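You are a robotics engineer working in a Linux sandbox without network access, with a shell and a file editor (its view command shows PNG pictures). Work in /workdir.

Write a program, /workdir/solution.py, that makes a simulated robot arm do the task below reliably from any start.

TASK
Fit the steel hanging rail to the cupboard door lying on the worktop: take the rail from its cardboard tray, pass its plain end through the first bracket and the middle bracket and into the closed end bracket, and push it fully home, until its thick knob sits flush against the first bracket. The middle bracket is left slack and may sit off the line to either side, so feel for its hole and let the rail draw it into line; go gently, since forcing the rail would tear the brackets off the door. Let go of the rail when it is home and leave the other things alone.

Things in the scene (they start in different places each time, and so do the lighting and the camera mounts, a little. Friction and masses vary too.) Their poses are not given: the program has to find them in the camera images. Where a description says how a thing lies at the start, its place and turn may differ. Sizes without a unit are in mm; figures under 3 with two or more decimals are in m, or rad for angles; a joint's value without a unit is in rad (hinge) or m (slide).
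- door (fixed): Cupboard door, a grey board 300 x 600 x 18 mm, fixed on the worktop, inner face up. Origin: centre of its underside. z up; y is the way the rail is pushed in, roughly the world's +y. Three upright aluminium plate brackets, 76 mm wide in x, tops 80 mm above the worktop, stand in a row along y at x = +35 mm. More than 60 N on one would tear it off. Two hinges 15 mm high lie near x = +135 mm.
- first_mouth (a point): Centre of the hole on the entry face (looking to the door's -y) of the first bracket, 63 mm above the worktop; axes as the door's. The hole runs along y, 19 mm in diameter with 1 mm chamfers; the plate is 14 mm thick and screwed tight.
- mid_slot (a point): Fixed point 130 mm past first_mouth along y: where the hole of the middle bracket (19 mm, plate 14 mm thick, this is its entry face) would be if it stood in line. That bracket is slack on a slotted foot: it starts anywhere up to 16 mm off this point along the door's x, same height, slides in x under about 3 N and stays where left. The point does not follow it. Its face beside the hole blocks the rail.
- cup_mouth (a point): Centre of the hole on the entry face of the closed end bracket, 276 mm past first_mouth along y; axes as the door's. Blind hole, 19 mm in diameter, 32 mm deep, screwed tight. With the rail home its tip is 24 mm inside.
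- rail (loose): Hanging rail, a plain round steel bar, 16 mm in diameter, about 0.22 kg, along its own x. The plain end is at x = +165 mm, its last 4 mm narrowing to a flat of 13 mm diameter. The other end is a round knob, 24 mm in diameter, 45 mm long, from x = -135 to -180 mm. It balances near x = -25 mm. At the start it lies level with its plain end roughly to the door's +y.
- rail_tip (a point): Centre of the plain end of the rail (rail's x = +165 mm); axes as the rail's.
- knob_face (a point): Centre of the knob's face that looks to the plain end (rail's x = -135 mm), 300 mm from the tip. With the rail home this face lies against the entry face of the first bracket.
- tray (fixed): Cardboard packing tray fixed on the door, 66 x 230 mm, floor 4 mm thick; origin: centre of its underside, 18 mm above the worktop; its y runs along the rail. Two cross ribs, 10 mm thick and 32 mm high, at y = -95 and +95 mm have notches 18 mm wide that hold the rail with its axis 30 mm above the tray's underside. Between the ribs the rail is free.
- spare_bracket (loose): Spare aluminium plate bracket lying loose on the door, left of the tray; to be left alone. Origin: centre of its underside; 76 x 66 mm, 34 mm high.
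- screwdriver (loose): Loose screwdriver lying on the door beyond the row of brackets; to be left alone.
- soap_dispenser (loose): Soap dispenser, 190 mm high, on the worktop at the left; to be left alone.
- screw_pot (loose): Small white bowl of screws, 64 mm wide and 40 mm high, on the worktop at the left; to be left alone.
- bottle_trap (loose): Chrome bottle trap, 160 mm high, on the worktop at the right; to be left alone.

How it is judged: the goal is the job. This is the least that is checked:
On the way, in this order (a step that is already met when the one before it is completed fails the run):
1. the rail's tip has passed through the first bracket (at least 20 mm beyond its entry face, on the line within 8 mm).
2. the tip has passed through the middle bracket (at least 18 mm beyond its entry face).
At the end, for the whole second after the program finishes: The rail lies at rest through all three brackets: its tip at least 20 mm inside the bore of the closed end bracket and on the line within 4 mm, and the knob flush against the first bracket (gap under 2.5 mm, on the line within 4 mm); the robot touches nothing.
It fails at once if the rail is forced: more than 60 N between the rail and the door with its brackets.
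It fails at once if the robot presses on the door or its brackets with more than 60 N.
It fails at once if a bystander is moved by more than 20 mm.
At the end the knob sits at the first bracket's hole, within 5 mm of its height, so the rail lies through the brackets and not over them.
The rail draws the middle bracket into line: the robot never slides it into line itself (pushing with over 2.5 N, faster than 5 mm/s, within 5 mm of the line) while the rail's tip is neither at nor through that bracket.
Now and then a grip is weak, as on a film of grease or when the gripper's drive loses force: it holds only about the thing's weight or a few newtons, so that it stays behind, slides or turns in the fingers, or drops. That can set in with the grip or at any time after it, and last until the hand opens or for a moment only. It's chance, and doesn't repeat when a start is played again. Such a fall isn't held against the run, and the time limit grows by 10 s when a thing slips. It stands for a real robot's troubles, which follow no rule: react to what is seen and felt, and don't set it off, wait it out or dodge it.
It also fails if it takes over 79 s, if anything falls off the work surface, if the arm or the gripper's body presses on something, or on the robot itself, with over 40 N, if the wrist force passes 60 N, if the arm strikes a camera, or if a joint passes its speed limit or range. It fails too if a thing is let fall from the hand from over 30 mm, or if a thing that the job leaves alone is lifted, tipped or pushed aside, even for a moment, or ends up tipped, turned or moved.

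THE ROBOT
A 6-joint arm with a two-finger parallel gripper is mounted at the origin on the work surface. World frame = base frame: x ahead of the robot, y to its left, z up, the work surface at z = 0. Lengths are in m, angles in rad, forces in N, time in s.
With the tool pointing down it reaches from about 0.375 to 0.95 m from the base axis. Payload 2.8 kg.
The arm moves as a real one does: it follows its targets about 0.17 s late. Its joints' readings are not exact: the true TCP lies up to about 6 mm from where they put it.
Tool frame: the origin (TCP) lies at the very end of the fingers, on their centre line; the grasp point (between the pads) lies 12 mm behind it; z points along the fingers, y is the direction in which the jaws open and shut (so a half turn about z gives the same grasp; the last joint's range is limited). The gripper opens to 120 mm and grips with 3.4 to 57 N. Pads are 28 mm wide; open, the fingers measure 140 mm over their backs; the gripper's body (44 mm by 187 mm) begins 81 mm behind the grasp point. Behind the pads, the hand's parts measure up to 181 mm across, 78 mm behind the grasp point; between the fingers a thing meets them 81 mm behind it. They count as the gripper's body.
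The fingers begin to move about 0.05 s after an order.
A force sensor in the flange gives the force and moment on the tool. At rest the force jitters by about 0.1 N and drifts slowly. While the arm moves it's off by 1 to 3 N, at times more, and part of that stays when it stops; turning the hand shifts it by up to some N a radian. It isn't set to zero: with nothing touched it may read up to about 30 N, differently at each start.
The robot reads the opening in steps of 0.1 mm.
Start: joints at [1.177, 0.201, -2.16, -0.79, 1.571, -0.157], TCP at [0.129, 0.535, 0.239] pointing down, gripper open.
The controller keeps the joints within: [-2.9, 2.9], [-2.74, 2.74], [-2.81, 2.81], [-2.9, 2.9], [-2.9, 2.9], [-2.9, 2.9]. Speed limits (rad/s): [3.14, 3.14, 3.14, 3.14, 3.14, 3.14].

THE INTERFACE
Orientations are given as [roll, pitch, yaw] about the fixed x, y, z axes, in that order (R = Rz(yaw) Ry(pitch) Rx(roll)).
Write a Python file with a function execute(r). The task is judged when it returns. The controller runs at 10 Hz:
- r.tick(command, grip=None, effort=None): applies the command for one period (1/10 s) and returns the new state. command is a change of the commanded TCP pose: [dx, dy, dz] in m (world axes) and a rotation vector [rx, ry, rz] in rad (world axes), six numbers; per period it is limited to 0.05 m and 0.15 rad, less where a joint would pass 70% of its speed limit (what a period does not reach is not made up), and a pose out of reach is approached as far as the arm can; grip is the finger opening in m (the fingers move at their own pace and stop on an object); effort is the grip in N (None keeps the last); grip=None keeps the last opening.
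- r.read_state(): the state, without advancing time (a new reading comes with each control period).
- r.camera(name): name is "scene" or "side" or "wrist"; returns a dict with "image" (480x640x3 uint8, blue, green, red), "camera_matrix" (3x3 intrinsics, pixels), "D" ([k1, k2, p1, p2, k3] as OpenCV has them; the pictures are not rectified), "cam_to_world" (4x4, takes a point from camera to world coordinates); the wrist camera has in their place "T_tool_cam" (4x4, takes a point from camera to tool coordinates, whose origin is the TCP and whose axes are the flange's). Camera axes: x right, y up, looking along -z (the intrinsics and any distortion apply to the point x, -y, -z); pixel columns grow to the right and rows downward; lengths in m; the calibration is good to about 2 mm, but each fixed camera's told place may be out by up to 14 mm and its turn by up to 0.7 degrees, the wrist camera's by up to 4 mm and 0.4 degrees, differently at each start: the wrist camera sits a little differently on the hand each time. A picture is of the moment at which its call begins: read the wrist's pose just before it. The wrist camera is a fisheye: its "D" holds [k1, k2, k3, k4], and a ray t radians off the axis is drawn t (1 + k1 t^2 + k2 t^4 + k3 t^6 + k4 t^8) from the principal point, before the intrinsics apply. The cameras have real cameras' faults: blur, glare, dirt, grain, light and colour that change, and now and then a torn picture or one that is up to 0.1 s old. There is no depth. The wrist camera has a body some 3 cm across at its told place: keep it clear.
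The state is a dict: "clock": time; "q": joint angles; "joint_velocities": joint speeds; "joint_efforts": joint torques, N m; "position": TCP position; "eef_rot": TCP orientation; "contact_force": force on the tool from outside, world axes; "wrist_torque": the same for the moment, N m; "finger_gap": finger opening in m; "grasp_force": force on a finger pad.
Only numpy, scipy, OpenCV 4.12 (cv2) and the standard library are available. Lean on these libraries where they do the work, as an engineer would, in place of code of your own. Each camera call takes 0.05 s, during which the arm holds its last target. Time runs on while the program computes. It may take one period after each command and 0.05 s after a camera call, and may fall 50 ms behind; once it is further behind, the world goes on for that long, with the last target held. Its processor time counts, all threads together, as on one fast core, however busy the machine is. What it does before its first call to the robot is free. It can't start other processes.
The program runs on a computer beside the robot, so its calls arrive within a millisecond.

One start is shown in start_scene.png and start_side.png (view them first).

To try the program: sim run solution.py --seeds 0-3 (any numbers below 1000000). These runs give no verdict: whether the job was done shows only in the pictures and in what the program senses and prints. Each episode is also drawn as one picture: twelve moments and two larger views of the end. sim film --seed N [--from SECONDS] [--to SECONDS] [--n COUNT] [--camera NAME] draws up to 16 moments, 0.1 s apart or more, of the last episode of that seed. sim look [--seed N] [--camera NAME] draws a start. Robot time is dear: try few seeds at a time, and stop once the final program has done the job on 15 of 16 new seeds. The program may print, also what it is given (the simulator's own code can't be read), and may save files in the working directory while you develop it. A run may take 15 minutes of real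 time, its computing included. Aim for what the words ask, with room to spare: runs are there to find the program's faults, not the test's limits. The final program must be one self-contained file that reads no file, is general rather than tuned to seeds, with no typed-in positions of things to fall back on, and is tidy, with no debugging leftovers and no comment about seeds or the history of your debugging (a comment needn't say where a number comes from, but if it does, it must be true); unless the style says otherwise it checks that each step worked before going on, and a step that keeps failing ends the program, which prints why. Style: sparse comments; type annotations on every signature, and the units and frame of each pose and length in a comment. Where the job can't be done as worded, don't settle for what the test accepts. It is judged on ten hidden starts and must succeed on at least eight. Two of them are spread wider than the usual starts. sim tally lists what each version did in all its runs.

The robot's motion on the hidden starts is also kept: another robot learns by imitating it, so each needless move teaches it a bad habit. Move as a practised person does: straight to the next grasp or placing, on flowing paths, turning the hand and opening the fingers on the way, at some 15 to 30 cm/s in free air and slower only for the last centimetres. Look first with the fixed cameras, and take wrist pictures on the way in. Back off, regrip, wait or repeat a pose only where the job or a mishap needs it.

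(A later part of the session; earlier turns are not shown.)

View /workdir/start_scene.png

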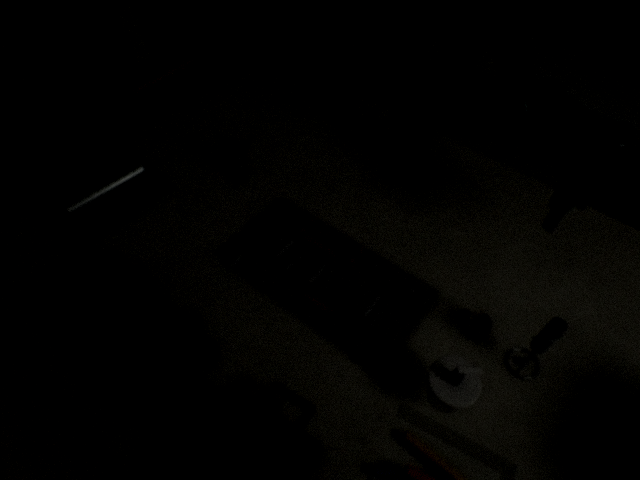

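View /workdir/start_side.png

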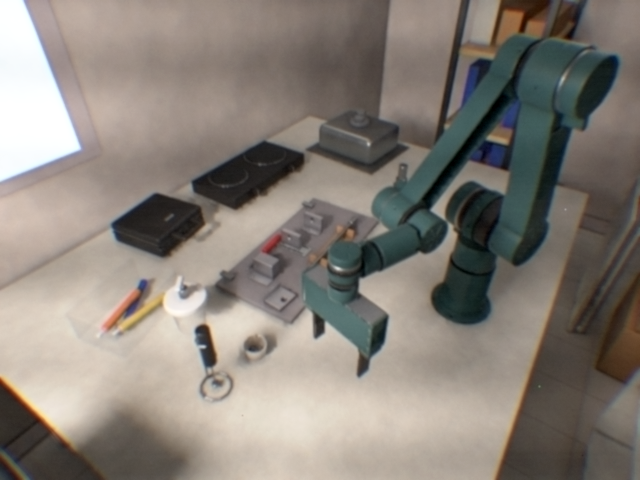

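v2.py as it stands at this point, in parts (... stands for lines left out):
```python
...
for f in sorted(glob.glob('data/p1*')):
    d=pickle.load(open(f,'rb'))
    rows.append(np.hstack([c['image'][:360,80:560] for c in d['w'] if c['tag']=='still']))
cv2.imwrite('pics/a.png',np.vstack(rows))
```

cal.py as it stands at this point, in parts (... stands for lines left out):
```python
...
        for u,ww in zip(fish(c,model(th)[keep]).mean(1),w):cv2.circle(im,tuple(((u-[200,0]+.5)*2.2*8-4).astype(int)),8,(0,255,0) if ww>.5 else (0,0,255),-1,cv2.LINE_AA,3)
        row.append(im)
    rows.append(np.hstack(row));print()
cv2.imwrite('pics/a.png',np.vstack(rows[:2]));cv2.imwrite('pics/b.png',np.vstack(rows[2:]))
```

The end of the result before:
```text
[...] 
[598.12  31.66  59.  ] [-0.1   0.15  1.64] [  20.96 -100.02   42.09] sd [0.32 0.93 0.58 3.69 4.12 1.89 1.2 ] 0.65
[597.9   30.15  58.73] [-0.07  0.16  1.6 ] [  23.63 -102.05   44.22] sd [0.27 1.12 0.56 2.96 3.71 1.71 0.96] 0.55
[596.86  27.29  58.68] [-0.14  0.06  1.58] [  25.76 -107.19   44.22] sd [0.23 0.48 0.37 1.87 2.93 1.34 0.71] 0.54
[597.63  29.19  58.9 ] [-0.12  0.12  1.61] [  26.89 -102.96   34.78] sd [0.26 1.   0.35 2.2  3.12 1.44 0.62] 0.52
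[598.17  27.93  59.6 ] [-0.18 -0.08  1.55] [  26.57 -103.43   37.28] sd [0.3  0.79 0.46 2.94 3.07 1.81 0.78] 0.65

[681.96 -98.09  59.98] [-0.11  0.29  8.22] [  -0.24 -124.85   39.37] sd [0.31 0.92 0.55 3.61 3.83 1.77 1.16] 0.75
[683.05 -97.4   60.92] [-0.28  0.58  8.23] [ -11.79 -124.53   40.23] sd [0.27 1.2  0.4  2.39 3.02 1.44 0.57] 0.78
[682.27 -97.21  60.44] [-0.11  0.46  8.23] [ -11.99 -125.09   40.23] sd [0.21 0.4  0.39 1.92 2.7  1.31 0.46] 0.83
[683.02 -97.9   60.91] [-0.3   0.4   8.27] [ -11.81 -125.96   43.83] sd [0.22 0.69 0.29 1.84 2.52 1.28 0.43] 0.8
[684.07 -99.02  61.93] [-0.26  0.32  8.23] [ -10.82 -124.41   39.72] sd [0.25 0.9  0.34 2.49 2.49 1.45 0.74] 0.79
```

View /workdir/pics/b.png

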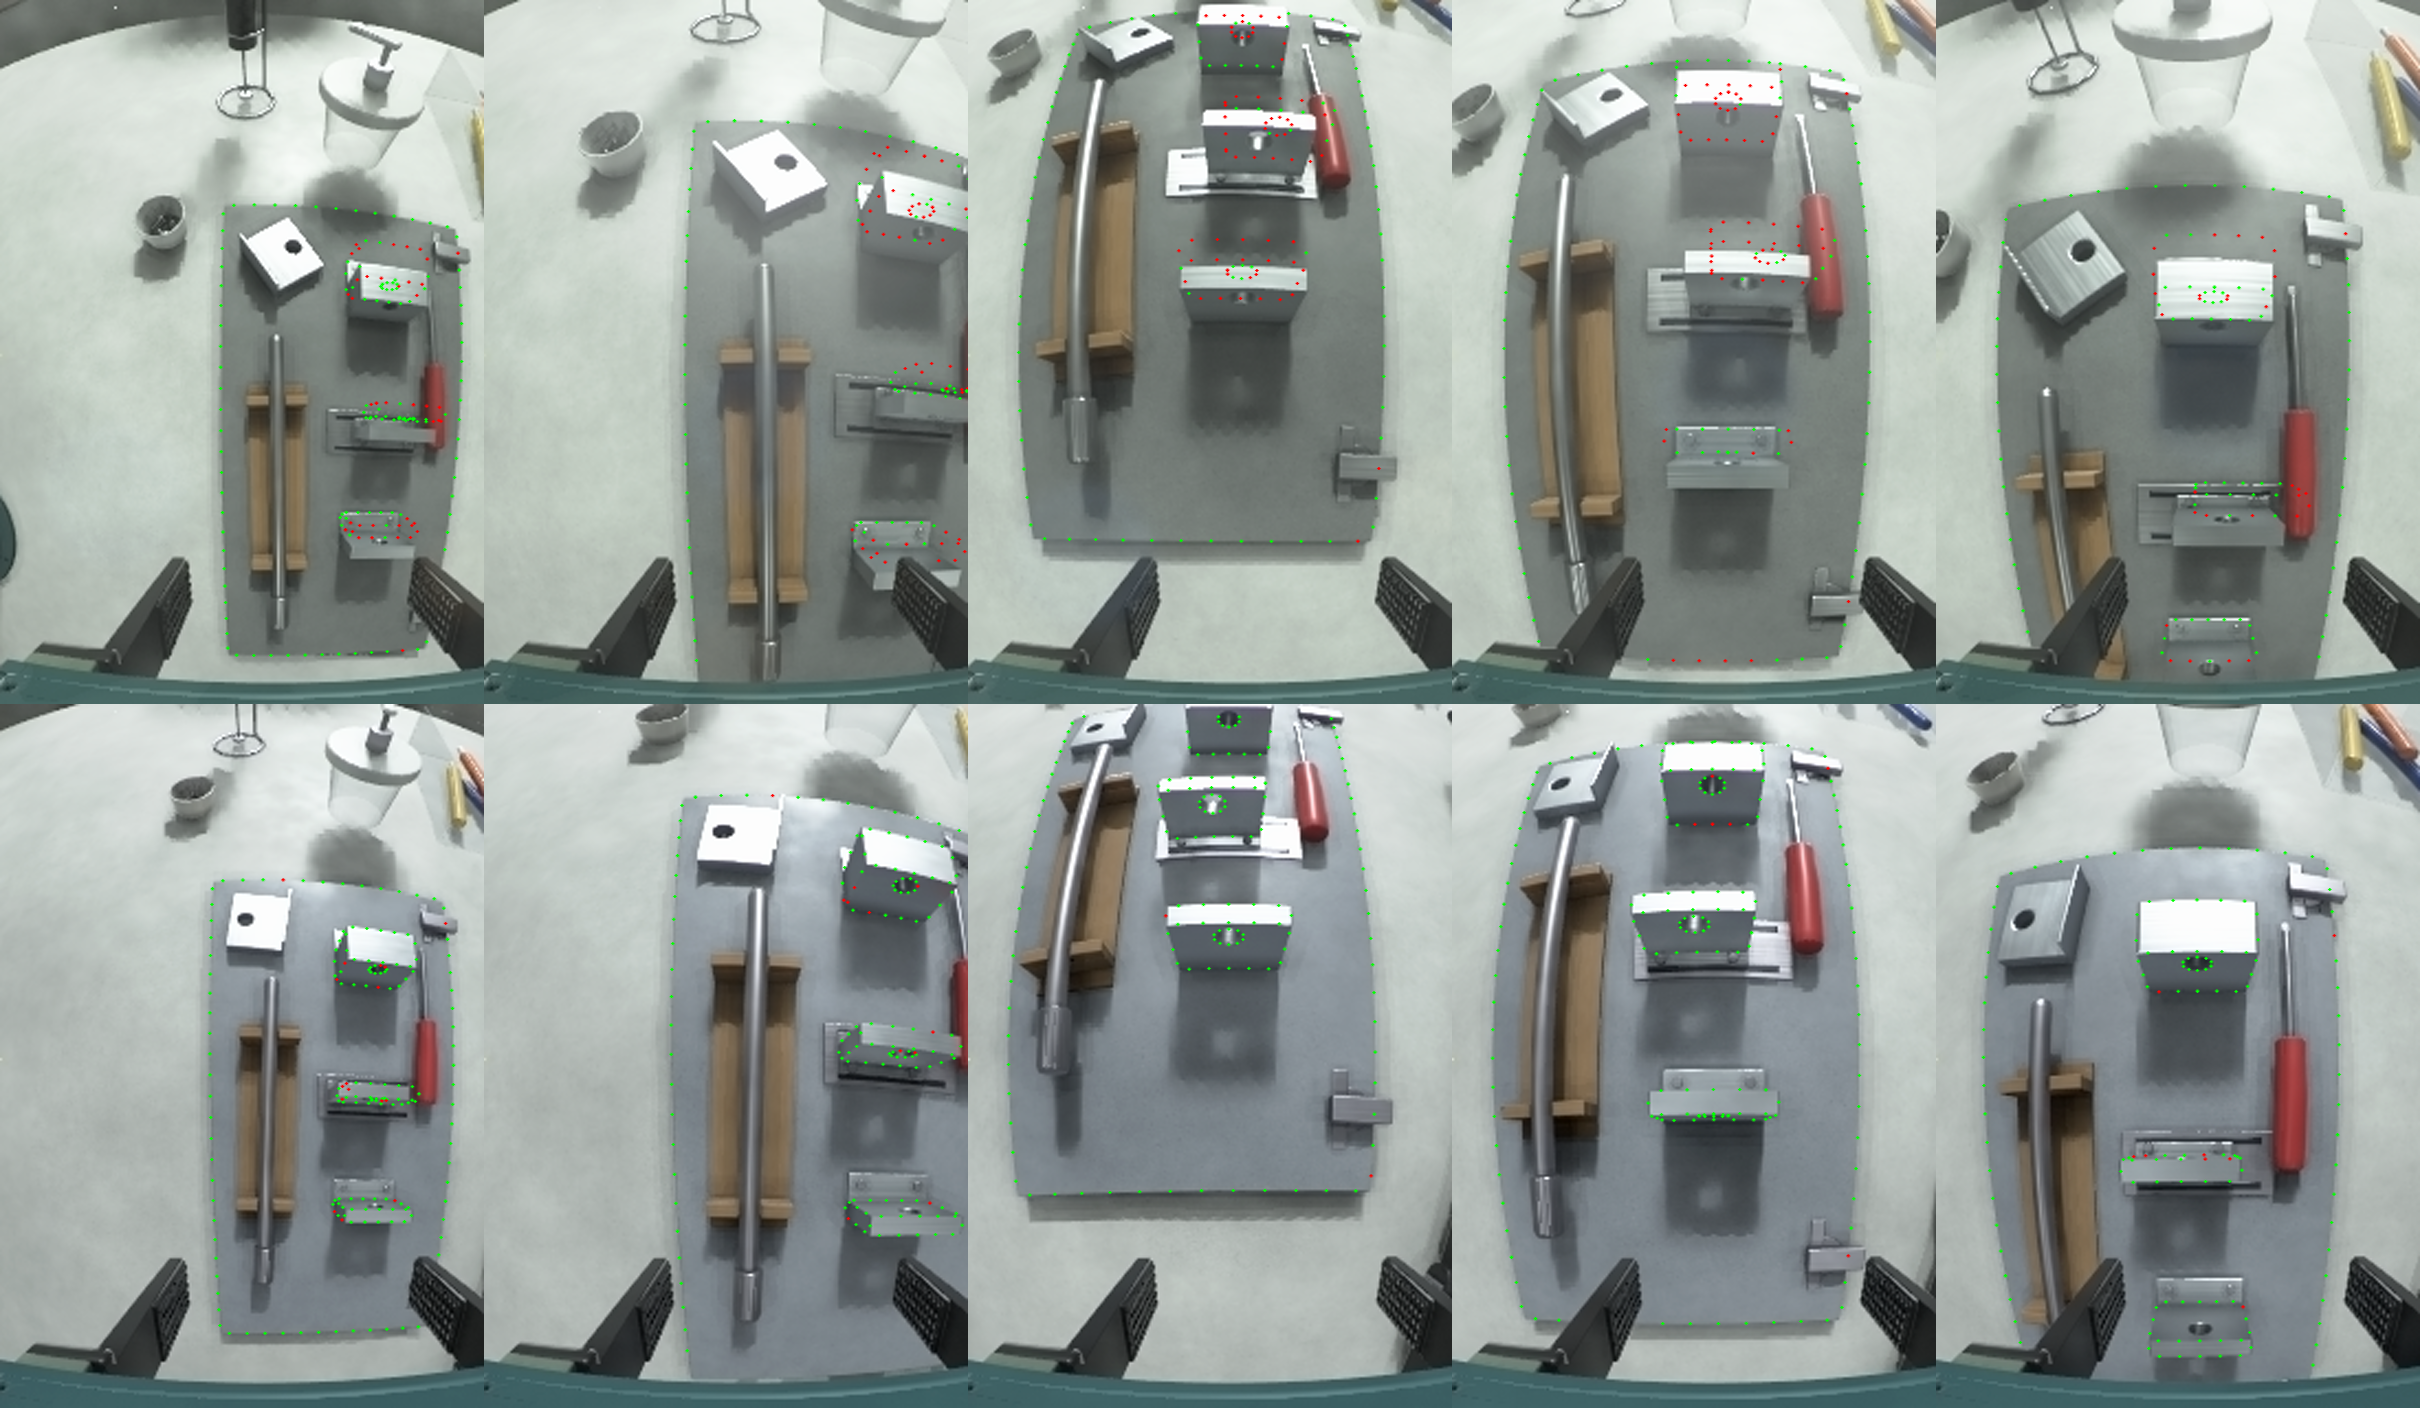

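```bash
cd /workdir; cat > part1.py <<'E'
"""Thread a hanging rail through three brackets on a cupboard door.

Units: m, rad, s, N; px where said. A pose is a 4x4 matrix. Frames:
  world  the robot's base frame, as its joint readings have it
  door   origin at the centre of the door's underside, y along the row of brackets, z up
  hand   origin at the TCP, x towards the wrist camera, y across the jaws, z up the fingers
  rail   origin on its axis, x towards the plain end
A "place" is a rail pose written as [x, y, z, pitch, yaw].
"""
from collections.abc import Callable
from dataclasses import dataclass
from typing import Any

import cv2
import numpy as np
from scipy.ndimage import gaussian_filter1d, maximum_filter, maximum_filter1d
from scipy.spatial.transform import Rotation

Array = np.ndarray

# Door frame, m.
DOOR_HALF = np.array([0.150, 0.300])
DOOR_TOP = 0.018
LINE_X, LINE_Z = 0.035, 0.063
MOUTH_Y = -0.125
PLATE_HALF, PLATE_TOP, PLATE, CUP = 0.038, 0.080, 0.014, 0.040
TRAY_FLOOR, TRAY_AXIS = 0.022, 0.048
# Depths along the door's y from the first bracket's entry face, m.
MID_DEPTH, CUP_DEPTH, HOME_DEPTH = 0.130, 0.276, 0.300
# Rail frame, m.
TIP, BALANCE, KNOB_FACE, KNOB_END = 0.165, -0.025, -0.135, -0.180
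SHAFT_RADIUS, KNOB_RADIUS, FLAT_RADIUS = 0.008, 0.012, 0.0065

FLIP = np.diag([1.0, -1.0, -1.0, 1.0])  # hand frame <-> tool frame


class Failure(Exception):
    """The job cannot go on."""


# ---------------------------------------------------------------- geometry

def pose(position: Any = (0, 0, 0), turn: Any = (0, 0, 0)) -> Array:
    """Pose from a position (m) and a rotation vector (rad), both in the parent frame."""
    out = np.eye(4)
    out[:3, :3] = cv2.Rodrigues(np.array(turn, float))[0]
    out[:3, 3] = position
    return out


def apply(frame: Array, points: Any) -> Array:
    """Points (m) from a pose's own frame into its parent frame."""
    return np.asarray(points) @ frame[:3, :3].T + frame[:3, 3]


def inverse(frame: Array) -> Array:
    return np.linalg.inv(frame)


def rail_pose(place: Array) -> Array:
    return pose(place[:3], (0, 0, place[4])) @ pose(turn=(0, place[3], 0))


def place_of(rail: Array) -> Array:
    axis = rail[:3, 0]
    return np.r_[rail[:3, 3], -np.arcsin(axis[2]), np.arctan2(axis[1], axis[0])]


def grid(*axes: Any) -> Array:
    return np.stack(np.meshgrid(*axes, indexing="ij"), -1).reshape(-1, len(axes))


def span(half: float, step: float) -> Array:
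    return np.arange(-round(half / step), round(half / step) + 1) * step


def chain(points: Array) -> Array:
    """Segments (n, 2, 3) that join consecutive points."""
    return np.stack([points[:-1], points[1:]], 1)


def line(start: Any, end: Any, pieces: int) -> Array:
    return chain(np.linspace(start, end, pieces + 1))


def shaded(points: Array, eye: Array, boxes: Array) -> Array:
    """Which points the boxes (n, [low, high], 3) hide from the eye; all in one frame, m."""
    ray = (eye - points + 1e-9)[:, None]
    low = (boxes[None, :, 0] + 4e-4 - points[:, None]) / ray
    high = (boxes[None, :, 1] - 4e-4 - points[:, None]) / ray
    enter, leave = np.minimum(low, high).max(2), np.maximum(low, high).min(2)
    return ((enter < leave) & (leave > 0) & (enter < 1)).any(1)


# ---------------------------------------------------------------- edge models

def bracket_box(depth: float, thickness: float, slide: float = 0.0) -> Array:
    """Corners of a bracket's plate in the door frame, m; slide is along the door's x."""
    return np.array([[LINE_X + slide - PLATE_HALF, MOUTH_Y + depth, DOOR_TOP],
                     [LINE_X + slide + PLATE_HALF, MOUTH_Y + depth + thickness, PLATE_TOP]])


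def bracket_boxes(slide: float) -> Array:
    return np.array([bracket_box(0, PLATE), bracket_box(MID_DEPTH, PLATE, slide),
                     bracket_box(CUP_DEPTH, CUP)])


def bracket_edges(depth: float, thickness: float) -> Array:
    """Edges of a bracket that stands in line; door frame, m."""
    (x0, y0, z0), (x1, y1, z1) = bracket_box(depth, thickness)
    edges = [line((x0, y, z), (x1, y, z), 5) for y, z in ((y0, z1), (y1, z1))]
    edges += [line((x, y0, z1), (x, y1, z1), round(thickness / PLATE)) for x in (x0, x1)]
    edges += [line((x, y, z0 + 0.008), (x, y, z1), 3) for x in (x0, x1) for y in (y0, y1)]
    if depth != MID_DEPTH:
        edges.append(line((x0, y0, z0), (x1, y0, z0), 5))
    angle = np.linspace(0, 2 * np.pi, 11)
    rim = 0.0102 * np.stack([np.sin(angle), 0 * angle, np.cos(angle)], 1)
    return np.concatenate(edges + [chain(rim + (LINE_X, y0, LINE_Z))])


def board_edges() -> Array:
    """Outline of the door's upper face; door frame, m."""
    x, y = DOOR_HALF
    return np.concatenate([line((s * x, -y, DOOR_TOP), (s * x, y, DOOR_TOP), 20) for s in (-1, 1)]
                          + [line((-x, s * y, DOOR_TOP), (x, s * y, DOOR_TOP), 10) for s in (-1, 1)])


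BOARD_EDGES = board_edges()
DOOR_EDGES = np.concatenate([BOARD_EDGES, bracket_edges(0, PLATE), bracket_edges(CUP_DEPTH, CUP)])
MID_EDGES = bracket_edges(MID_DEPTH, PLATE)
SHAFT_STATIONS = np.linspace(KNOB_FACE + 0.008, TIP - 0.004, 25)  # rail's x, m
KNOB_STATIONS = np.linspace(KNOB_END + 0.002, KNOB_FACE - 0.002, 4)  # rail's x, m
END_COUNT = 3


def rail_edges(rail: Array, eye: Array) -> Array:
    """Outline of a rail seen from the eye, in the frame both are given in (m).

    The last END_COUNT segments lie across the knob's end, the knob's face and the tip."""
    seen_from = apply(inverse(rail), eye)
    distance = np.hypot(*seen_from[1:])
    up = np.r_[0, seen_from[1:]] / distance
    along, across = np.array([1.0, 0, 0]), np.array([0, -up[2], up[1]])
    edges = []
    for stations, radius in ((SHAFT_STATIONS, SHAFT_RADIUS), (KNOB_STATIONS, KNOB_RADIUS)):
        rise = radius / distance
        for side in (-1, 1):
            offset = radius * (rise * up + side * np.sqrt(1 - rise ** 2) * across)
            edges.append(chain(stations[:, None] * along + offset))
    for x, radius, near in ((KNOB_END, KNOB_RADIUS, seen_from[0] > KNOB_END), (KNOB_FACE, KNOB_RADIUS, True),
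                            (TIP, FLAT_RADIUS, seen_from[0] < TIP)):
        centre = x * along + (0.95 if near else -0.95) * radius * up
        edges.append(np.array([[centre - 0.6 * radius * across, centre + 0.6 * radius * across]]))
    return apply(rail, np.concatenate(edges))


def finger_edges(gap: float) -> Array:
    """Outline of the open fingers as the wrist camera sees it; hand frame, m."""
    edges = []
    for side in (-1, 1):
        pad, back = side * (gap / 2 + 0.0004), side * (gap / 2 + 0.0082)
        edges += [line((-0.0125, pad, 0.004), (-0.0125, pad, 0.040), 4),
                  line((-0.010, pad, 0.0008), (0.008, pad, 0.0008), 3),
                  line((0.0125, back, 0.004), (0.0135, back + side * 0.002, 0.060), 5)]
    return np.concatenate(edges)


def gripper_boxes(gap: float) -> Array:
    """The body, the fingers and their carriers; hand frame, m."""
    boxes = [[[-0.3, -0.11, 0.092], [0.021, 0.11, 0.3]]]
    for low, high in ((gap / 2 - 0.002, gap / 2 + 0.013), (-gap / 2 - 0.013, 0.002 - gap / 2)):
        boxes.append([[-0.017, low, -0.002], [0.017, high, 0.1]])
    boxes += [[[-0.02, low, 0.078], [0.02, low + 0.035, 0.1]] for low in (gap / 2, -gap / 2 - 0.035)]
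    return np.array(boxes)


# ---------------------------------------------------------------- pictures

@dataclass
class Shot:
    image: Array
    matrix: Array  # intrinsics, px
    distortion: Array
    camera: Array  # camera pose, world frame
    hand: Array | None = None  # hand pose, world frame; None for a fixed camera
    gap: float = 0.0  # finger opening, m
    velocity: Array | None = None  # of the hand, world frame, m/s

    @property
    def eye(self) -> Array:
        """The camera's position; world frame, m."""
        return self.camera[:3, 3]

    def project(self, points: Array) -> Array:
        """World points (m) to px."""
        local = (points - self.eye) @ self.camera[:3, :3] * (1, -1, -1)
        off_axis = np.hypot(local[..., 0], local[..., 1]) + 1e-12
        if self.hand is None:
            t = off_axis / np.maximum(local[..., 2], 1e-3)
        else:
            t = np.arctan2(off_axis, local[..., 2])
        scale = t * (1 + t * t * (self.distortion[0] + t * t * self.distortion[1])) / off_axis
        return local[..., :2] * scale[..., None] * self.matrix.diagonal()[:2] + self.matrix[:2, 2]

    def sample(self, pixels: Array) -> Array:
        return cv2.remap(self.image, pixels.astype(np.float32), None, cv2.INTER_LINEAR,
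                         borderMode=cv2.BORDER_REPLICATE)

    def shows(self, edges: Array) -> Array:
        """Which segments (world frame, m) are in the wrist picture and clear of the gripper."""
        pixels, to_hand = self.project(edges), inverse(self.hand)
        inside = ((pixels > 4) & (pixels < np.array(self.image.shape[1::-1]) - 5)).all((1, 2))
        hidden = shaded(apply(to_hand, edges.mean(1)), apply(to_hand, self.eye), gripper_boxes(self.gap))
        return inside & ~hidden & (np.linalg.norm(pixels[:, 1] - pixels[:, 0], axis=1) > 1)

    def plan_view(self, frame: Array, half: Any, step: float) -> Array:
        """The picture laid on the xy plane of a frame (world pose), within +-half (m) of its origin."""
        x, y = np.meshgrid(span(half[0], step), span(half[1], step))
        return self.sample(self.project(apply(frame, np.stack([x, y, 0 * x], -1))))


Model = Callable[[Array], Array]  # parameters -> segments in the world frame, m


class Contrast:
    """Edge strength across each segment of a model, up to reach (px) to either side."""

    def __init__(self, shot: Shot, model: Model, params: Array, reach: int) -> None:
        pixels = shot.project(model(params))
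        along = pixels[:, 1] - pixels[:, 0]
        normal = along[:, ::-1] * (-1, 1) / (np.linalg.norm(along, axis=1, keepdims=True) + 1e-9)
        self.offsets = span(reach, 0.5)
        feet = pixels[:, :1] + np.linspace(0.15, 0.85, 5)[:, None] * along[:, None]
        spots = feet[:, :, None] + span(reach + 0.5, 0.5)[:, None] * normal[:, None, None]
        colour = shot.sample(spots.reshape(5 * len(pixels), -1, 2)).reshape(len(pixels), 5, -1, 3).mean(1)
        self.slope = np.sqrt(((colour[:, 2:] - colour[:, :-2]) ** 2).mean(2)) + 1e-6
        ratio = (self.slope / (2 + 0.03 * colour[:, 1:-1].mean(2))) ** 2
        self.strength = ratio / (1 + ratio) * np.sqrt(self.slope / maximum_filter1d(self.slope, 13, axis=1))
        moved = shot.project(np.array([model(params + 1e-5 * unit) for unit in np.eye(len(params))]))
        self.jacobian = ((moved - pixels).mean(2) * normal).sum(2).T / 1e-5  # px per unit of a parameter

    def scores(self, changes: Array, slack: int = 0) -> Array:
        """Mean edge strength for each change of the parameters, forgiving slack (px)."""
        strength = np.pad(maximum_filter1d(self.strength, 4 * slack + 1, axis=1), ((0, 0), (1, 1)))
        column = np.clip((changes @ self.jacobian.T - self.offsets[0]) * 2 + 1, 0, strength.shape[1] - 1.001)
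        index, rows = column.astype(int), np.arange(len(strength))
        part = column - index
        return ((1 - part) * strength[rows, index] + part * strength[rows, index + 1]).mean(1)

    def peaks(self) -> tuple[Array, Array]:
        """Offsets (px) of the edges found, and their strengths (0 where there is none)."""
        before, at, after = self.slope[:, :-2], self.slope[:, 1:-1], self.slope[:, 2:]
        found = (at > before) & (at >= after)
        fine = 0.25 * (before - after) / np.minimum(before - 2 * at + after, -1e-6)
        return self.offsets[1:-1] + found * fine, found * self.strength[:, 1:-1]


@dataclass
class Fit:
    params: Array
    covariance: Array
    match: Array  # per segment, from 0 (no edge there) to 1


def search(shot: Shot, model: Model, params: Array, changes: Array, reach: int, slack: int = 0) -> Array:
    return params + changes[Contrast(shot, model, params, reach).scores(changes, slack).argmax()]


def refine(views: list[tuple[Shot, Model]], params: Array, prior: Array, covariance: Array,
           reaches: tuple[int, ...] = (4, 3)) -> Fit:
    """Robust least-squares fit of models to the edges near them, under a Gaussian prior."""
    stiffness = np.linalg.inv(covariance)
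    for reach in reaches:
        contrasts = [Contrast(shot, model, params, reach) for shot, model in views]
        jacobian = np.concatenate([c.jacobian for c in contrasts])
        offsets, strength = (np.concatenate(part) for part in zip(*(c.peaks() for c in contrasts)))
        change = np.zeros(len(params))
        for width in np.geomspace(reach / 2, 0.6, 5):
            pull = strength * np.exp(-0.5 * ((offsets - (jacobian @ change)[:, None]) / width) ** 2)
            total = pull.sum(1) + 1e-9
            match = total / (total + 0.15)
            weighted = jacobian.T * match / max(width, 0.7) ** 2
            information = weighted @ jacobian + stiffness
            change = np.linalg.solve(information, weighted @ ((pull * offsets).sum(1) / total)
                                     + stiffness @ (prior - params))
        params = params + change
    return Fit(params, np.linalg.inv(information), match)


def spread(*sigmas: float) -> Array:
    return np.diag(np.square(sigmas))


def turned(view: Array, yaw: float) -> Array:
    """A plan view resampled along axes that are turned by yaw about its centre."""
    height, width = view.shape[:2]
    matrix = cv2.getRotationMatrix2D(((width - 1) / 2, (height - 1) / 2), np.degrees(yaw), 1)
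    return cv2.warpAffine(view, matrix, (width, height), borderMode=cv2.BORDER_REPLICATE)


def cell_pose(index: tuple[int, ...], shape: tuple[int, ...], yaws: Array, step: float) -> Array:
    """Pose, in a plan view's frame, of a cell (yaw, row, column) of a stack of turned views."""
    x, y = (index[2] - (shape[2] - 1) / 2) * step, (index[1] - (shape[1] - 1) / 2) * step
    return pose(turn=(0, 0, yaws[index[0]])) @ pose((x, y, 0))


def spot_door(shots: list[Shot]) -> tuple[Array, float]:
    """Rough door pose (world frame) as the darker rectangle within reach, and its score."""
    step, yaws = 0.0075, span(0.6, 0.04)
    centre = pose((0.62, 0.05, 0.012))  # middle of the arm's reach, world frame
    nx, ny = np.round(DOOR_HALF / step).astype(int)
    stacks = []
    for shot in shots:
        grey = cv2.resize(shot.plan_view(centre, (0.54, 0.69), step / 2).mean(2), (145, 185),
                          interpolation=cv2.INTER_AREA)
        level = np.log(grey + 0.15 * np.median(grey) + 0.3)
        stack = []
        for yaw in yaws:
            view = turned(level, yaw)
            dx = cv2.blur(np.tanh(cv2.Sobel(view, -1, 1, 0) / 0.6), (1, 2 * ny + 1))
            dy = cv2.blur(np.tanh(cv2.Sobel(view, -1, 0, 1) / 0.6), (2 * nx + 1, 1))
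            sides = dx[ny:-ny, 2 * nx:], -dx[ny:-ny, :-2 * nx], dy[2 * ny:, nx:-nx], -dy[:-2 * ny, nx:-nx]
            stack.append(sum(sides)[:, 12:-12] / 4)
        stacks.append(np.array(stack))
    total = sum(maximum_filter(stack, (1, 3, 3)) + 0.2 * stack for stack in stacks)
    best = np.unravel_index(total.argmax(), total.shape)
    door = centre @ cell_pose(best, total.shape, yaws, step)
    door[2, 3] = 0
    return door, float(total.max()) / (1.2 * len(shots))


def spot_tray(shot: Shot, door: Array) -> tuple[Array, float]:
    """Rough place (door frame) of a rail in the cardboard-coloured tray, and its score."""
    step, yaws = 0.003, span(0.36, 0.03)
    view = cv2.blur(shot.plan_view(door @ pose((0, 0, TRAY_FLOOR + 0.006)), (0.21, 0.33), step), (3, 3))
    level = np.log(view + 0.1 * np.median(view) + 1)
    warmth = level[..., 1:] - level[..., :-1]
    warmth = np.clip((warmth - np.median(warmth[20:-20, 20:-20], (0, 1))).min(2), 0, 0.2) / 0.2
    stack = np.array([1.5 * cv2.blur(v, (23, 75)) - cv2.blur(v, (35, 87))
                      for v in (turned(warmth, yaw) for yaw in yaws)])
    best = np.unravel_index(stack.argmax(), stack.shape)
    tray = cell_pose(best, stack.shape, yaws, step)
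    return np.r_[tray[:2, 3], TRAY_AXIS, 0, np.pi / 2 + yaws[best[0]]], float(stack.max())


def mount_error(shot: Shot) -> Array:
    """How far the wrist camera sits from its told place (hand frame, m), judged by the fingers."""
    edges = finger_edges(shot.gap)

    def model(shift: Array) -> Array:
        return apply(shot.hand, edges - shift)

    start = search(shot, model, np.zeros(3), grid(*[span(0.005, 0.001)] * 3), 8)
    fit = refine([(shot, model)], start, np.zeros(3), spread(0.003, 0.003, 0.003))
    return fit.params


class Door:
    """Running estimate of the door's pose and of the middle bracket's slide."""

    SLIDES = span(0.022, 0.00025)  # door's x, m

    def __init__(self, rough: Array) -> None:
        self.pose = rough  # world frame
        self.seen = self.pose  # the same as the last picture had it, its age included
        self.covariance = spread(0.02, 0.02, 0.004, 0.005, 0.005, 0.03)
        self.locked = False
        self.last_eye: Array | None = None  # world frame, m
        self.votes = np.zeros(len(self.SLIDES))
        self.slide = 0.0  # middle bracket off the line along the door's x, m

    def shows(self, shot: Shot, edges: Array) -> Array:
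        """Which segments (door frame, m) the picture shows."""
        eye = apply(inverse(self.pose), shot.eye)
        return shot.shows(apply(self.pose, edges)) & ~shaded(edges.mean(1), eye, bracket_boxes(self.slide))

    def update(self, shot: Shot) -> bool:
        """Fit the door to a wrist picture; False if it does not match."""
        shown = self.shows(shot, DOOR_EDGES)
        on_bracket = np.flatnonzero(shown) >= len(BOARD_EDGES)
        if on_bracket.sum() < 15:
            return False
        edges = DOOR_EDGES[shown]

        def placed(p: Array) -> Array:  # p: shift and turn in the door frame, then the picture's age
            return pose(p[6] * shot.velocity) @ self.pose @ pose(p[:3], p[3:6])

        def model(p: Array) -> Array:
            return apply(placed(p), edges)

        start = np.zeros(7)
        if self.locked:
            start = search(shot, model, start, grid(*[[0]] * 6, np.linspace(0, 0.1, 11)), 12, 1)
        else:
            for half, step, reach, slack in ((0.042, 0.006, 24, 1), (0.012, 0.002, 9, 0)):
                changes = grid(span(half, step), span(half, step), [0], [0], [0], span(2 * half, 3 * step), [0])
                start = search(shot, model, start, changes, reach, slack)
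        travel = 0.0 if self.last_eye is None else np.linalg.norm(shot.eye - self.last_eye)
        drift = spread(1, 1, 1, 1, 1, 0.7) * (0.003 ** 2 * travel + 0.0001 ** 2)
        covariance = np.pad(self.covariance + drift, (0, 1))
        covariance[6, 6] = 0.04 ** 2
        fit = refine([(shot, model)], start, np.zeros(7), covariance)
        self.quality = fit.match[on_bracket].mean(), fit.match[~on_bracket].mean(), fit.params[6]
        if fit.match[on_bracket].mean() < 0.45:
            return False
        self.seen, self.pose = placed(fit.params), placed(np.r_[fit.params[:6], 0])
        self.covariance, self.locked, self.last_eye = fit.covariance[:6, :6], True, shot.eye
        self.update_slide(shot)
        return True

    def update_slide(self, shot: Shot) -> None:
        edges = MID_EDGES[self.shows(shot, MID_EDGES + (self.slide, 0, 0))]
        edges = edges[np.abs(edges[:, 1, 0] - edges[:, 0, 0]) < 0.005]
        if len(edges) < 4:
            return
        contrast = Contrast(shot, lambda p: apply(self.seen, edges + (p[0], 0, 0)), np.zeros(1), 22)
        self.votes = 0.75 * self.votes + len(edges) * contrast.scores(self.SLIDES[:, None])
        self.slide = float(self.SLIDES[gaussian_filter1d(self.votes, 3).argmax()])


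def rail_model(shot: Shot, door: Door, frame: Array, place: Array) -> tuple[Model, Array]:
    """Model of the rail's visible edges for places in a frame (world pose), and which edges those are."""
    eye = apply(inverse(frame), shot.eye)
    shown = door.shows(shot, apply(inverse(door.pose) @ frame, rail_edges(rail_pose(place), eye)))
    return lambda p: apply(frame, rail_edges(rail_pose(p), eye)[shown]), shown


def moves(place: Array, along: Any, across: Any, yaws: Any) -> Array:
    """Changes of a place: along and across the rail (m) and in yaw, in all combinations."""
    steps, rail = grid(along, across, yaws), rail_pose(place)
    return np.c_[steps[:, :2] @ rail[:3, :2].T, np.zeros(len(steps)), steps[:, 2]]


def rail_in_tray(shot: Shot, door: Door, rough: Array) -> Fit:
    """Place of the rail (door frame) near a rough place, at that place's height and pitch."""
    model, _ = rail_model(shot, door, door.seen, rough)
    place = search(shot, model, rough, moves(rough, [0], span(0.008, 0.001), span(0.06, 0.006)), 14)
    model, _ = rail_model(shot, door, door.seen, place)
    place = search(shot, model, place, moves(place, span(0.016, 0.001), [0], [0]), 14)
    return refine([(shot, model)], place, place, spread(0.003, 0.003, 1e-4, 1e-4, 0.02))
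E
cat > t1.py <<'E'
from part1 import *
import pickle,glob,time
np.set_printoptions(precision=2,suppress=True,linewidth=170)
def hand_of(s):
    T=np.eye(4);T[:3,:3]=Rotation.from_euler('xyz',s['eef_rot']).as_matrix();T[:3,3]=s['position'];return T@FLIP
def fixed(c): return Shot(c['image'].astype(np.float32),c['camera_matrix'],c['D'],c['cam_to_world'])
def wrist(c,v,err=np.zeros(3)):
    H=hand_of(c['s']);return Shot(c['image'].astype(np.float32),c['camera_matrix'],c['D'],H@pose(err)@FLIP@c['T_tool_cam'],H,c['s']['finger_gap'],v)
def draw(shot,edges,col=(0,255,0),im=None,k=2.2):
    if im is None: im=cv2.resize(shot.image[:330,190:450].astype(np.uint8),None,fx=k,fy=k,interpolation=cv2.INTER_CUBIC)
    for u in shot.project(edges).mean(1):cv2.circle(im,tuple(((u-[190,0]+.5)*k*8-4).astype(int)),7,col,-1,cv2.LINE_AA,3)
    return im
if __name__=='__main__':
  rows=[]
  for f in sorted(glob.glob('data/p1*')):
    d=pickle.load(open(f,'rb'));t=time.process_time();fs=[fixed(d['scene'][0]),fixed(d['side'][0])]
    D,sc=spot_door(fs);print(D[:2,3]*1000,np.degrees(np.arctan2(D[1,0],D[0,0])),sc,[spot_tray(s,D) for s in fs],time.process_time()-t)
    door=Door(D);row=[]
    print('mount',[mount_error(wrist(c,0))*1000 for c in d['w'][1::2]]);err=mount_error(wrist(d['w'][5],0))
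    ts=np.array([s['clock'] for _,s in d['log']])
    for k,c in enumerate(d['w']):
        i=np.argmin(abs(ts-c['s']['clock']));v=(d['log'][i][1]['position']-d['log'][i-1][1]['position'])/.1
        sh=wrist(c,v,err);t=time.process_time();ok=door.update(sh);t1=time.process_time()
        p,s=spot_tray(sh,door.seen);t2=time.process_time();fit=rail_in_tray(sh,door,p);t3=time.process_time()
        print(ok,np.array(door.quality),apply(door.pose,[LINE_X,MOUTH_Y,LINE_Z])*1000,round(door.slide*1000,1),'v',np.linalg.norm(v).round(2),p[[0,1,4]]*1000,round(s,2),fit.params[[0,1,4]]*1000,fit.match.mean().round(2),np.diff([t,t1,t2,t3])*1000)
        if k in(0,1,3,5):
            im=draw(sh,apply(door.seen,DOOR_EDGES[door.shows(sh,DOOR_EDGES)]));draw(sh,apply(door.seen,MID_EDGES+[door.slide,0,0]),(255,0,0),im)
            draw(sh,rail_model(sh,door,door.seen,fit.params)[0](fit.params),(0,0,255),im);draw(sh,apply(sh.hand,finger_edges(sh.gap)),(0,255,255),im);row.append(im)
    rows.append(np.hstack(row))
  cv2.imwrite('pics/a.png',np.vstack(rows[:2]));cv2.imwrite('pics/b.png',np.vstack(rows[2:]))
E
OMP_NUM_THREADS=1 OPENBLAS_NUM_THREADS=1 python3 t1.py
```

View /workdir/pics/a.png

```text
[547.07 134.34] -6.875493541569878 0.48444807529449463 [(array([-0.08, -0.03,  0.05,  0.  ,  1.6 ]), 0.6856781840324402), (array([-0.09,  0.01,  0.05,  0.  ,  1.57]), 0.26984676718711853)] 0.06270641600000001
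mount [array([ 0.45,  0.56, -2.  ]), array([ 0.52,  0.48, -1.97]), array([ 0.42,  0.52, -2.28]), array([ 0.41,  0.49, -1.97]), array([ 0.49,  0.57, -1.91])]
True [0.58 0.76 0.02] [567.78 -15.37  57.44] -1.5 v 0.24 [ -83.67   -8.03 1630.8 ] 0.5 [ -83.02    4.28 1625.97] 0.72 [11.72  8.33  5.24]
True [0.71 0.71 0.  ] [569.62 -17.5   57.43] -2.5 v 0.0 [ -83.67   -8.03 1630.8 ] 0.46 [ -78.2     3.09 1639.23] 0.69 [4.08 9.14 5.11]
True [0.68 0.66 0.  ] [570.22 -17.01  57.61] -2.5 v 0.15 [ -83.49  -11.03 1630.8 ] 0.48 [ -78.78    4.33 1645.42] 0.68 [ 3.83 10.78  5.23]
True [ 0.74  0.66 -0.  ] [570.45 -16.55  58.45] -2.5 v 0.0 [ -83.49  -11.03 1630.8 ] 0.49 [ -78.74    4.27 1634.17] 0.69 [3.78 8.35 5.06]
True [0.6  0.62 0.  ] [570.26 -16.46  56.59] -2.8 v 0.23 [ -83.67   -8.03 1630.8 ] 0.35 [ -85.08    5.62 1623.45] 0.7 [4.29 8.15 5.16]
True [ 0.77  0.64 -0.  ] [569.45 -15.37  57.57] -3.0 v 0.0 [ -84.21    0.95 1630.8 ] 0.26 [ -85.14    2.15 1628.53] 0.65 [3.89 8.33 5.16]
True [ 0.62  0.59 -0.  ] [569.98 -15.53  58.4 ] -3.0 v 0.2 [ -83.67   -8.03 1630.8 ] 0.34 [ -84.51    3.22 1626.87] 0.71 [4.32 9.76 5.4 ]
True [ 0.72  0.67 -0.  ] [569.94 -17.05  58.19] -3.0 v 0.0 [ -80.67   -7.85 1630.8 ] 0.4 [ -84.41    2.6  1627.13] 0.78 [3.84 8.44 5.2 ]
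True [ 0.65  0.63 -0.  ] [571.6  -17.6   59.74] -3.0 v 0.21 [ -80.85   -4.86 1630.8 ] 0.4 [ -84.17    4.96 1624.61] 0.78 [3.57 8.32 4.68]
True [0.79 0.68 0.  ] [571.78 -18.69  58.99] -3.3 v 0.0 [ -80.85   -4.86 1630.8 ] 0.37 [ -84.33    2.95 1626.76] 0.77 [3.38 8.18 4.55]
[554.95 175.  ] 2.291831180523293 0.8196791013081869 [(array([-0.06, -0.09,  0.05,  0.  ,  1.54]), 0.6235119104385376), (array([-0.09, -0.11,  0.05,  0.  ,  1.69]), 0.34385353326797485)] 0.05921559700000001
mount [array([-0.3 , -3.29, -1.43]), array([-0.18, -3.34, -1.42]), array([-0.23, -3.42, -1.36]), array([-0.29, -3.55, -1.67]), array([-0.27, -3.52, -1.56])]
True [0.71 0.82 0.  ] [590.02  37.83  56.67] -6.0 v 0.23 [ -91.86  -83.59 1660.8 ] 0.59 [ -91.57  -88.48 1655.21] 0.79 [8.27 8.49 5.03]
True [ 0.74  0.84 -0.  ] [589.14  38.68  57.7 ] -6.0 v 0.0 [ -91.59  -86.58 1660.8 ] 0.58 [ -91.54  -90.22 1659.33] 0.8 [4.03 9.09 5.19]
True [0.71 0.82 0.  ] [589.4   39.03  57.87] -6.2 v 0.15 [ -91.59  -86.58 1660.8 ] 0.6 [ -91.97  -89.5  1657.17] 0.76 [3.7  8.9  5.08]
True [ 0.77  0.83 -0.  ] [589.44  39.63  58.69] -6.2 v 0.0 [ -91.59  -86.58 1660.8 ] 0.6 [ -91.31  -95.74 1658.23] 0.73 [3.71 8.33 4.88]
True [0.76 0.77 0.  ] [588.65  39.13  57.32] -6.2 v 0.23 [ -89.14  -80.34 1660.8 ] 0.55 [ -94.54  -87.82 1638.64] 0.6 [4.07 8.32 5.13]
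True [ 0.78  0.8  -0.  ] [587.52  39.89  58.51] -6.5 v 0.0 [ -89.14  -80.34 1660.8 ] 0.54 [ -95.66  -91.09 1620.66] 0.63 [3.92 8.58 5.12]
True [0.68 0.8  0.  ] [587.97  39.84  59.59] -6.5 v 0.2 [ -85.88  -83.06 1660.8 ] 0.52 [ -77.09  -88.02 1651.06] 0.73 [4.09 8.5  5.  ]
True [ 0.81  0.8  -0.  ] [588.3   38.83  58.99] -6.5 v 0.0 [ -85.88  -83.06 1660.8 ] 0.53 [ -77.    -93.39 1653.11] 0.71 [3.84 8.42 4.93]
True [0.68 0.78 0.  ] [590.01  38.75  60.02] -6.5 v 0.21 [ -86.69  -82.97 1690.8 ] 0.39 [ -76.72  -91.1  1650.21] 0.68 [3.55 8.4  4.38]
True [0.78 0.78 0.  ] [590.38  37.87  59.37] -6.5 v 0.0 [ -89.2   -62.13 1690.8 ] 0.34 [-100.12  -47.22 1643.08] 0.52 [3.31 8.43 4.38]
[570.54 160.61] 2.291831180523293 0.8346505959828695 [(array([-0.08, -0.05,  0.05,  0.  ,  1.63]), 0.6342579126358032), (array([-0.07, -0.07,  0.05,  0.  ,  1.57]), 0.5307140350341797)] 0.05474561900000008
mount [array([ 1.24, -0.11, -0.67]), array([ 1.22, -0.1 , -0.56]), array([ 1.31, -0.27, -0.64]), array([ 1.36, -0.26, -0.62]), array([ 1.31, -0.32, -0.74])]
True [0.68 0.81 0.01] [597.64   9.93  58.92] 11.0 v 0.24 [ -82.52  -50.5  1600.8 ] 0.55 [ -91.72  -49.34 1605.34] 0.71 [8.45 8.5  5.13]
True [0.73 0.85 0.  ] [599.08   9.05  59.02] 11.0 v 0.0 [ -82.52  -50.5  1600.8 ] 0.56 [ -86.09  -49.27 1578.52] 0.73 [4.   8.33 5.07]
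True [0.73 0.85 0.01] [598.87   9.22  59.33] 10.8 v 0.15 [ -82.52  -50.5  1600.8 ] 0.58 [ -86.82  -49.36 1597.  ] 0.67 [3.74 8.4  5.09]
True [0.73 0.86 0.  ] [598.84   9.67  59.6 ] 10.8 v 0.0 [ -82.43  -53.5  1600.8 ] 0.39 [ -87.65  -43.36 1597.84] 0.66 [3.75 8.32 4.97]
True [0.64 0.81 0.  ] [598.76   9.93  58.22] 11.0 v 0.23 [ -81.   -51.  1570.8] 0.37 [ -77.97  -48.91 1597.39] 0.57 [4.12 8.34 5.2 ]
True [ 0.78  0.84 -0.  ] [598.01  10.6   58.17] 10.8 v 0.0 [ -81.69  -40.97 1630.8 ] 0.48 [ -77.51  -51.43 1598.94] 0.65 [3.99 8.33 5.11]
True [ 0.66  0.78 -0.  ] [598.29  10.55  58.54] 10.8 v 0.2 [ -79.52  -50.41 1600.8 ] 0.39 [ -77.53  -49.43 1596.62] 0.63 [4.09 8.3  5.12]
True [ 0.76  0.8  -0.  ] [598.53   9.22  58.45] 10.8 v 0.0 [ -79.52  -50.41 1600.8 ] 0.47 [ -78.23  -52.29 1574.76] 0.64 [3.87 8.41 5.16]
True [0.66 0.86 0.01] [599.29   9.32  58.08] 10.8 v 0.21 [ -79.52  -50.41 1600.8 ] 0.27 [ -78.89  -56.36 1626.57] 0.67 [3.49 8.44 4.43]
True [ 0.72  0.86 -0.  ] [599.42   8.81  58.05] 11.0 v 0.0 [ -81.51  -43.97 1630.8 ] 0.37 [ -78.22  -56.56 1624.39] 0.67 [3.28 8.27 4.4 ]
[659.18  -4.45] 9.167324722093174 0.5595657229423523 [(array([-0.09,  0.01,  0.05,  0.  ,  1.51]), 0.7329317331314087), (array([-0.1 ,  0.01,  0.05,  0.  ,  1.51]), 0.6399587392807007)] 0.05424201899999992
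mount [array([-1.95, -0.58, -1.94]), array([-1.84, -0.59, -2.3 ]), array([-1.88, -0.62, -2.25]), array([-1.91, -0.62, -2.25]), array([-1.87, -0.57, -2.23])]
True [ 0.63  0.76 -0.03] [ 687.6  -110.74   61.2 ] -9.2 v 0.31 [ -81.5   -15.56 1540.8 ] 0.6 [ -86.35   -7.29 1531.95] 0.67 [7.89 8.46 5.19]
True [ 0.47  0.71 -0.  ] [ 684.79 -112.78   61.48] 12.8 v 0.0 [ -84.23   -6.48 1540.8 ] 0.6 [ -87.52   -7.16 1524.42] 0.68 [3.99 8.43 5.05]
False [0.36 0.69 0.02] [ 684.79 -112.78   61.48] 12.8 v 0.15 [ -84.23   -6.48 1540.8 ] 0.6 [ -83.35  -12.68 1539.15] 0.72 [3.27 8.39 5.08]
False [0.37 0.72 0.  ] [ 684.79 -112.78   61.48] 12.8 v 0.0 [ -84.23   -6.48 1540.8 ] 0.6 [ -83.26  -11.96 1539.12] 0.74 [3.19 8.37 5.08]
False [0.39 0.74 0.02] [ 684.79 -112.78   61.48] 12.8 v 0.23 [ -81.23   -6.57 1540.8 ] 0.53 [ -76.55  -15.07 1541.67] 0.64 [3.45 8.19 5.07]
False [ 0.38  0.83 -0.  ] [ 684.79 -112.78   61.48] 12.8 v 0.0 [ -81.    -6.  1570.8] 0.49 [ -72.86   -5.92 1534.41] 0.7 [3.1  8.23 5.13]
True [0.71 0.8  0.07] [ 685.5  -112.74   59.21] -11.8 v 0.2 [ -81.59  -18.56 1540.8 ] 0.53 [ -74.53  -28.87 1530.57] 0.69 [4.   8.32 5.09]
True [ 0.55  0.74 -0.  ] [ 685.77 -113.41   59.23] -11.8 v 0.0 [ -81.14   -3.57 1540.8 ] 0.55 [ -84.48  -12.38 1540.34] 0.79 [4.02 8.34 4.99]
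True [0.75 0.83 0.07] [ 686.63 -113.06   59.81] -11.8 v 0.21 [ -81.59  -18.56 1540.8 ] 0.57 [ -83.74  -16.63 1538.59] 0.82 [3.43 8.16 4.67]
False [0.39 0.68 0.  ] [ 686.63 -113.06   59.81] -11.8 v 0.0 [ -82.29  -19.1  1510.8 ] 0.53 [ -83.6   -15.69 1538.91] 0.79 [2.83 7.95 4.55]
```

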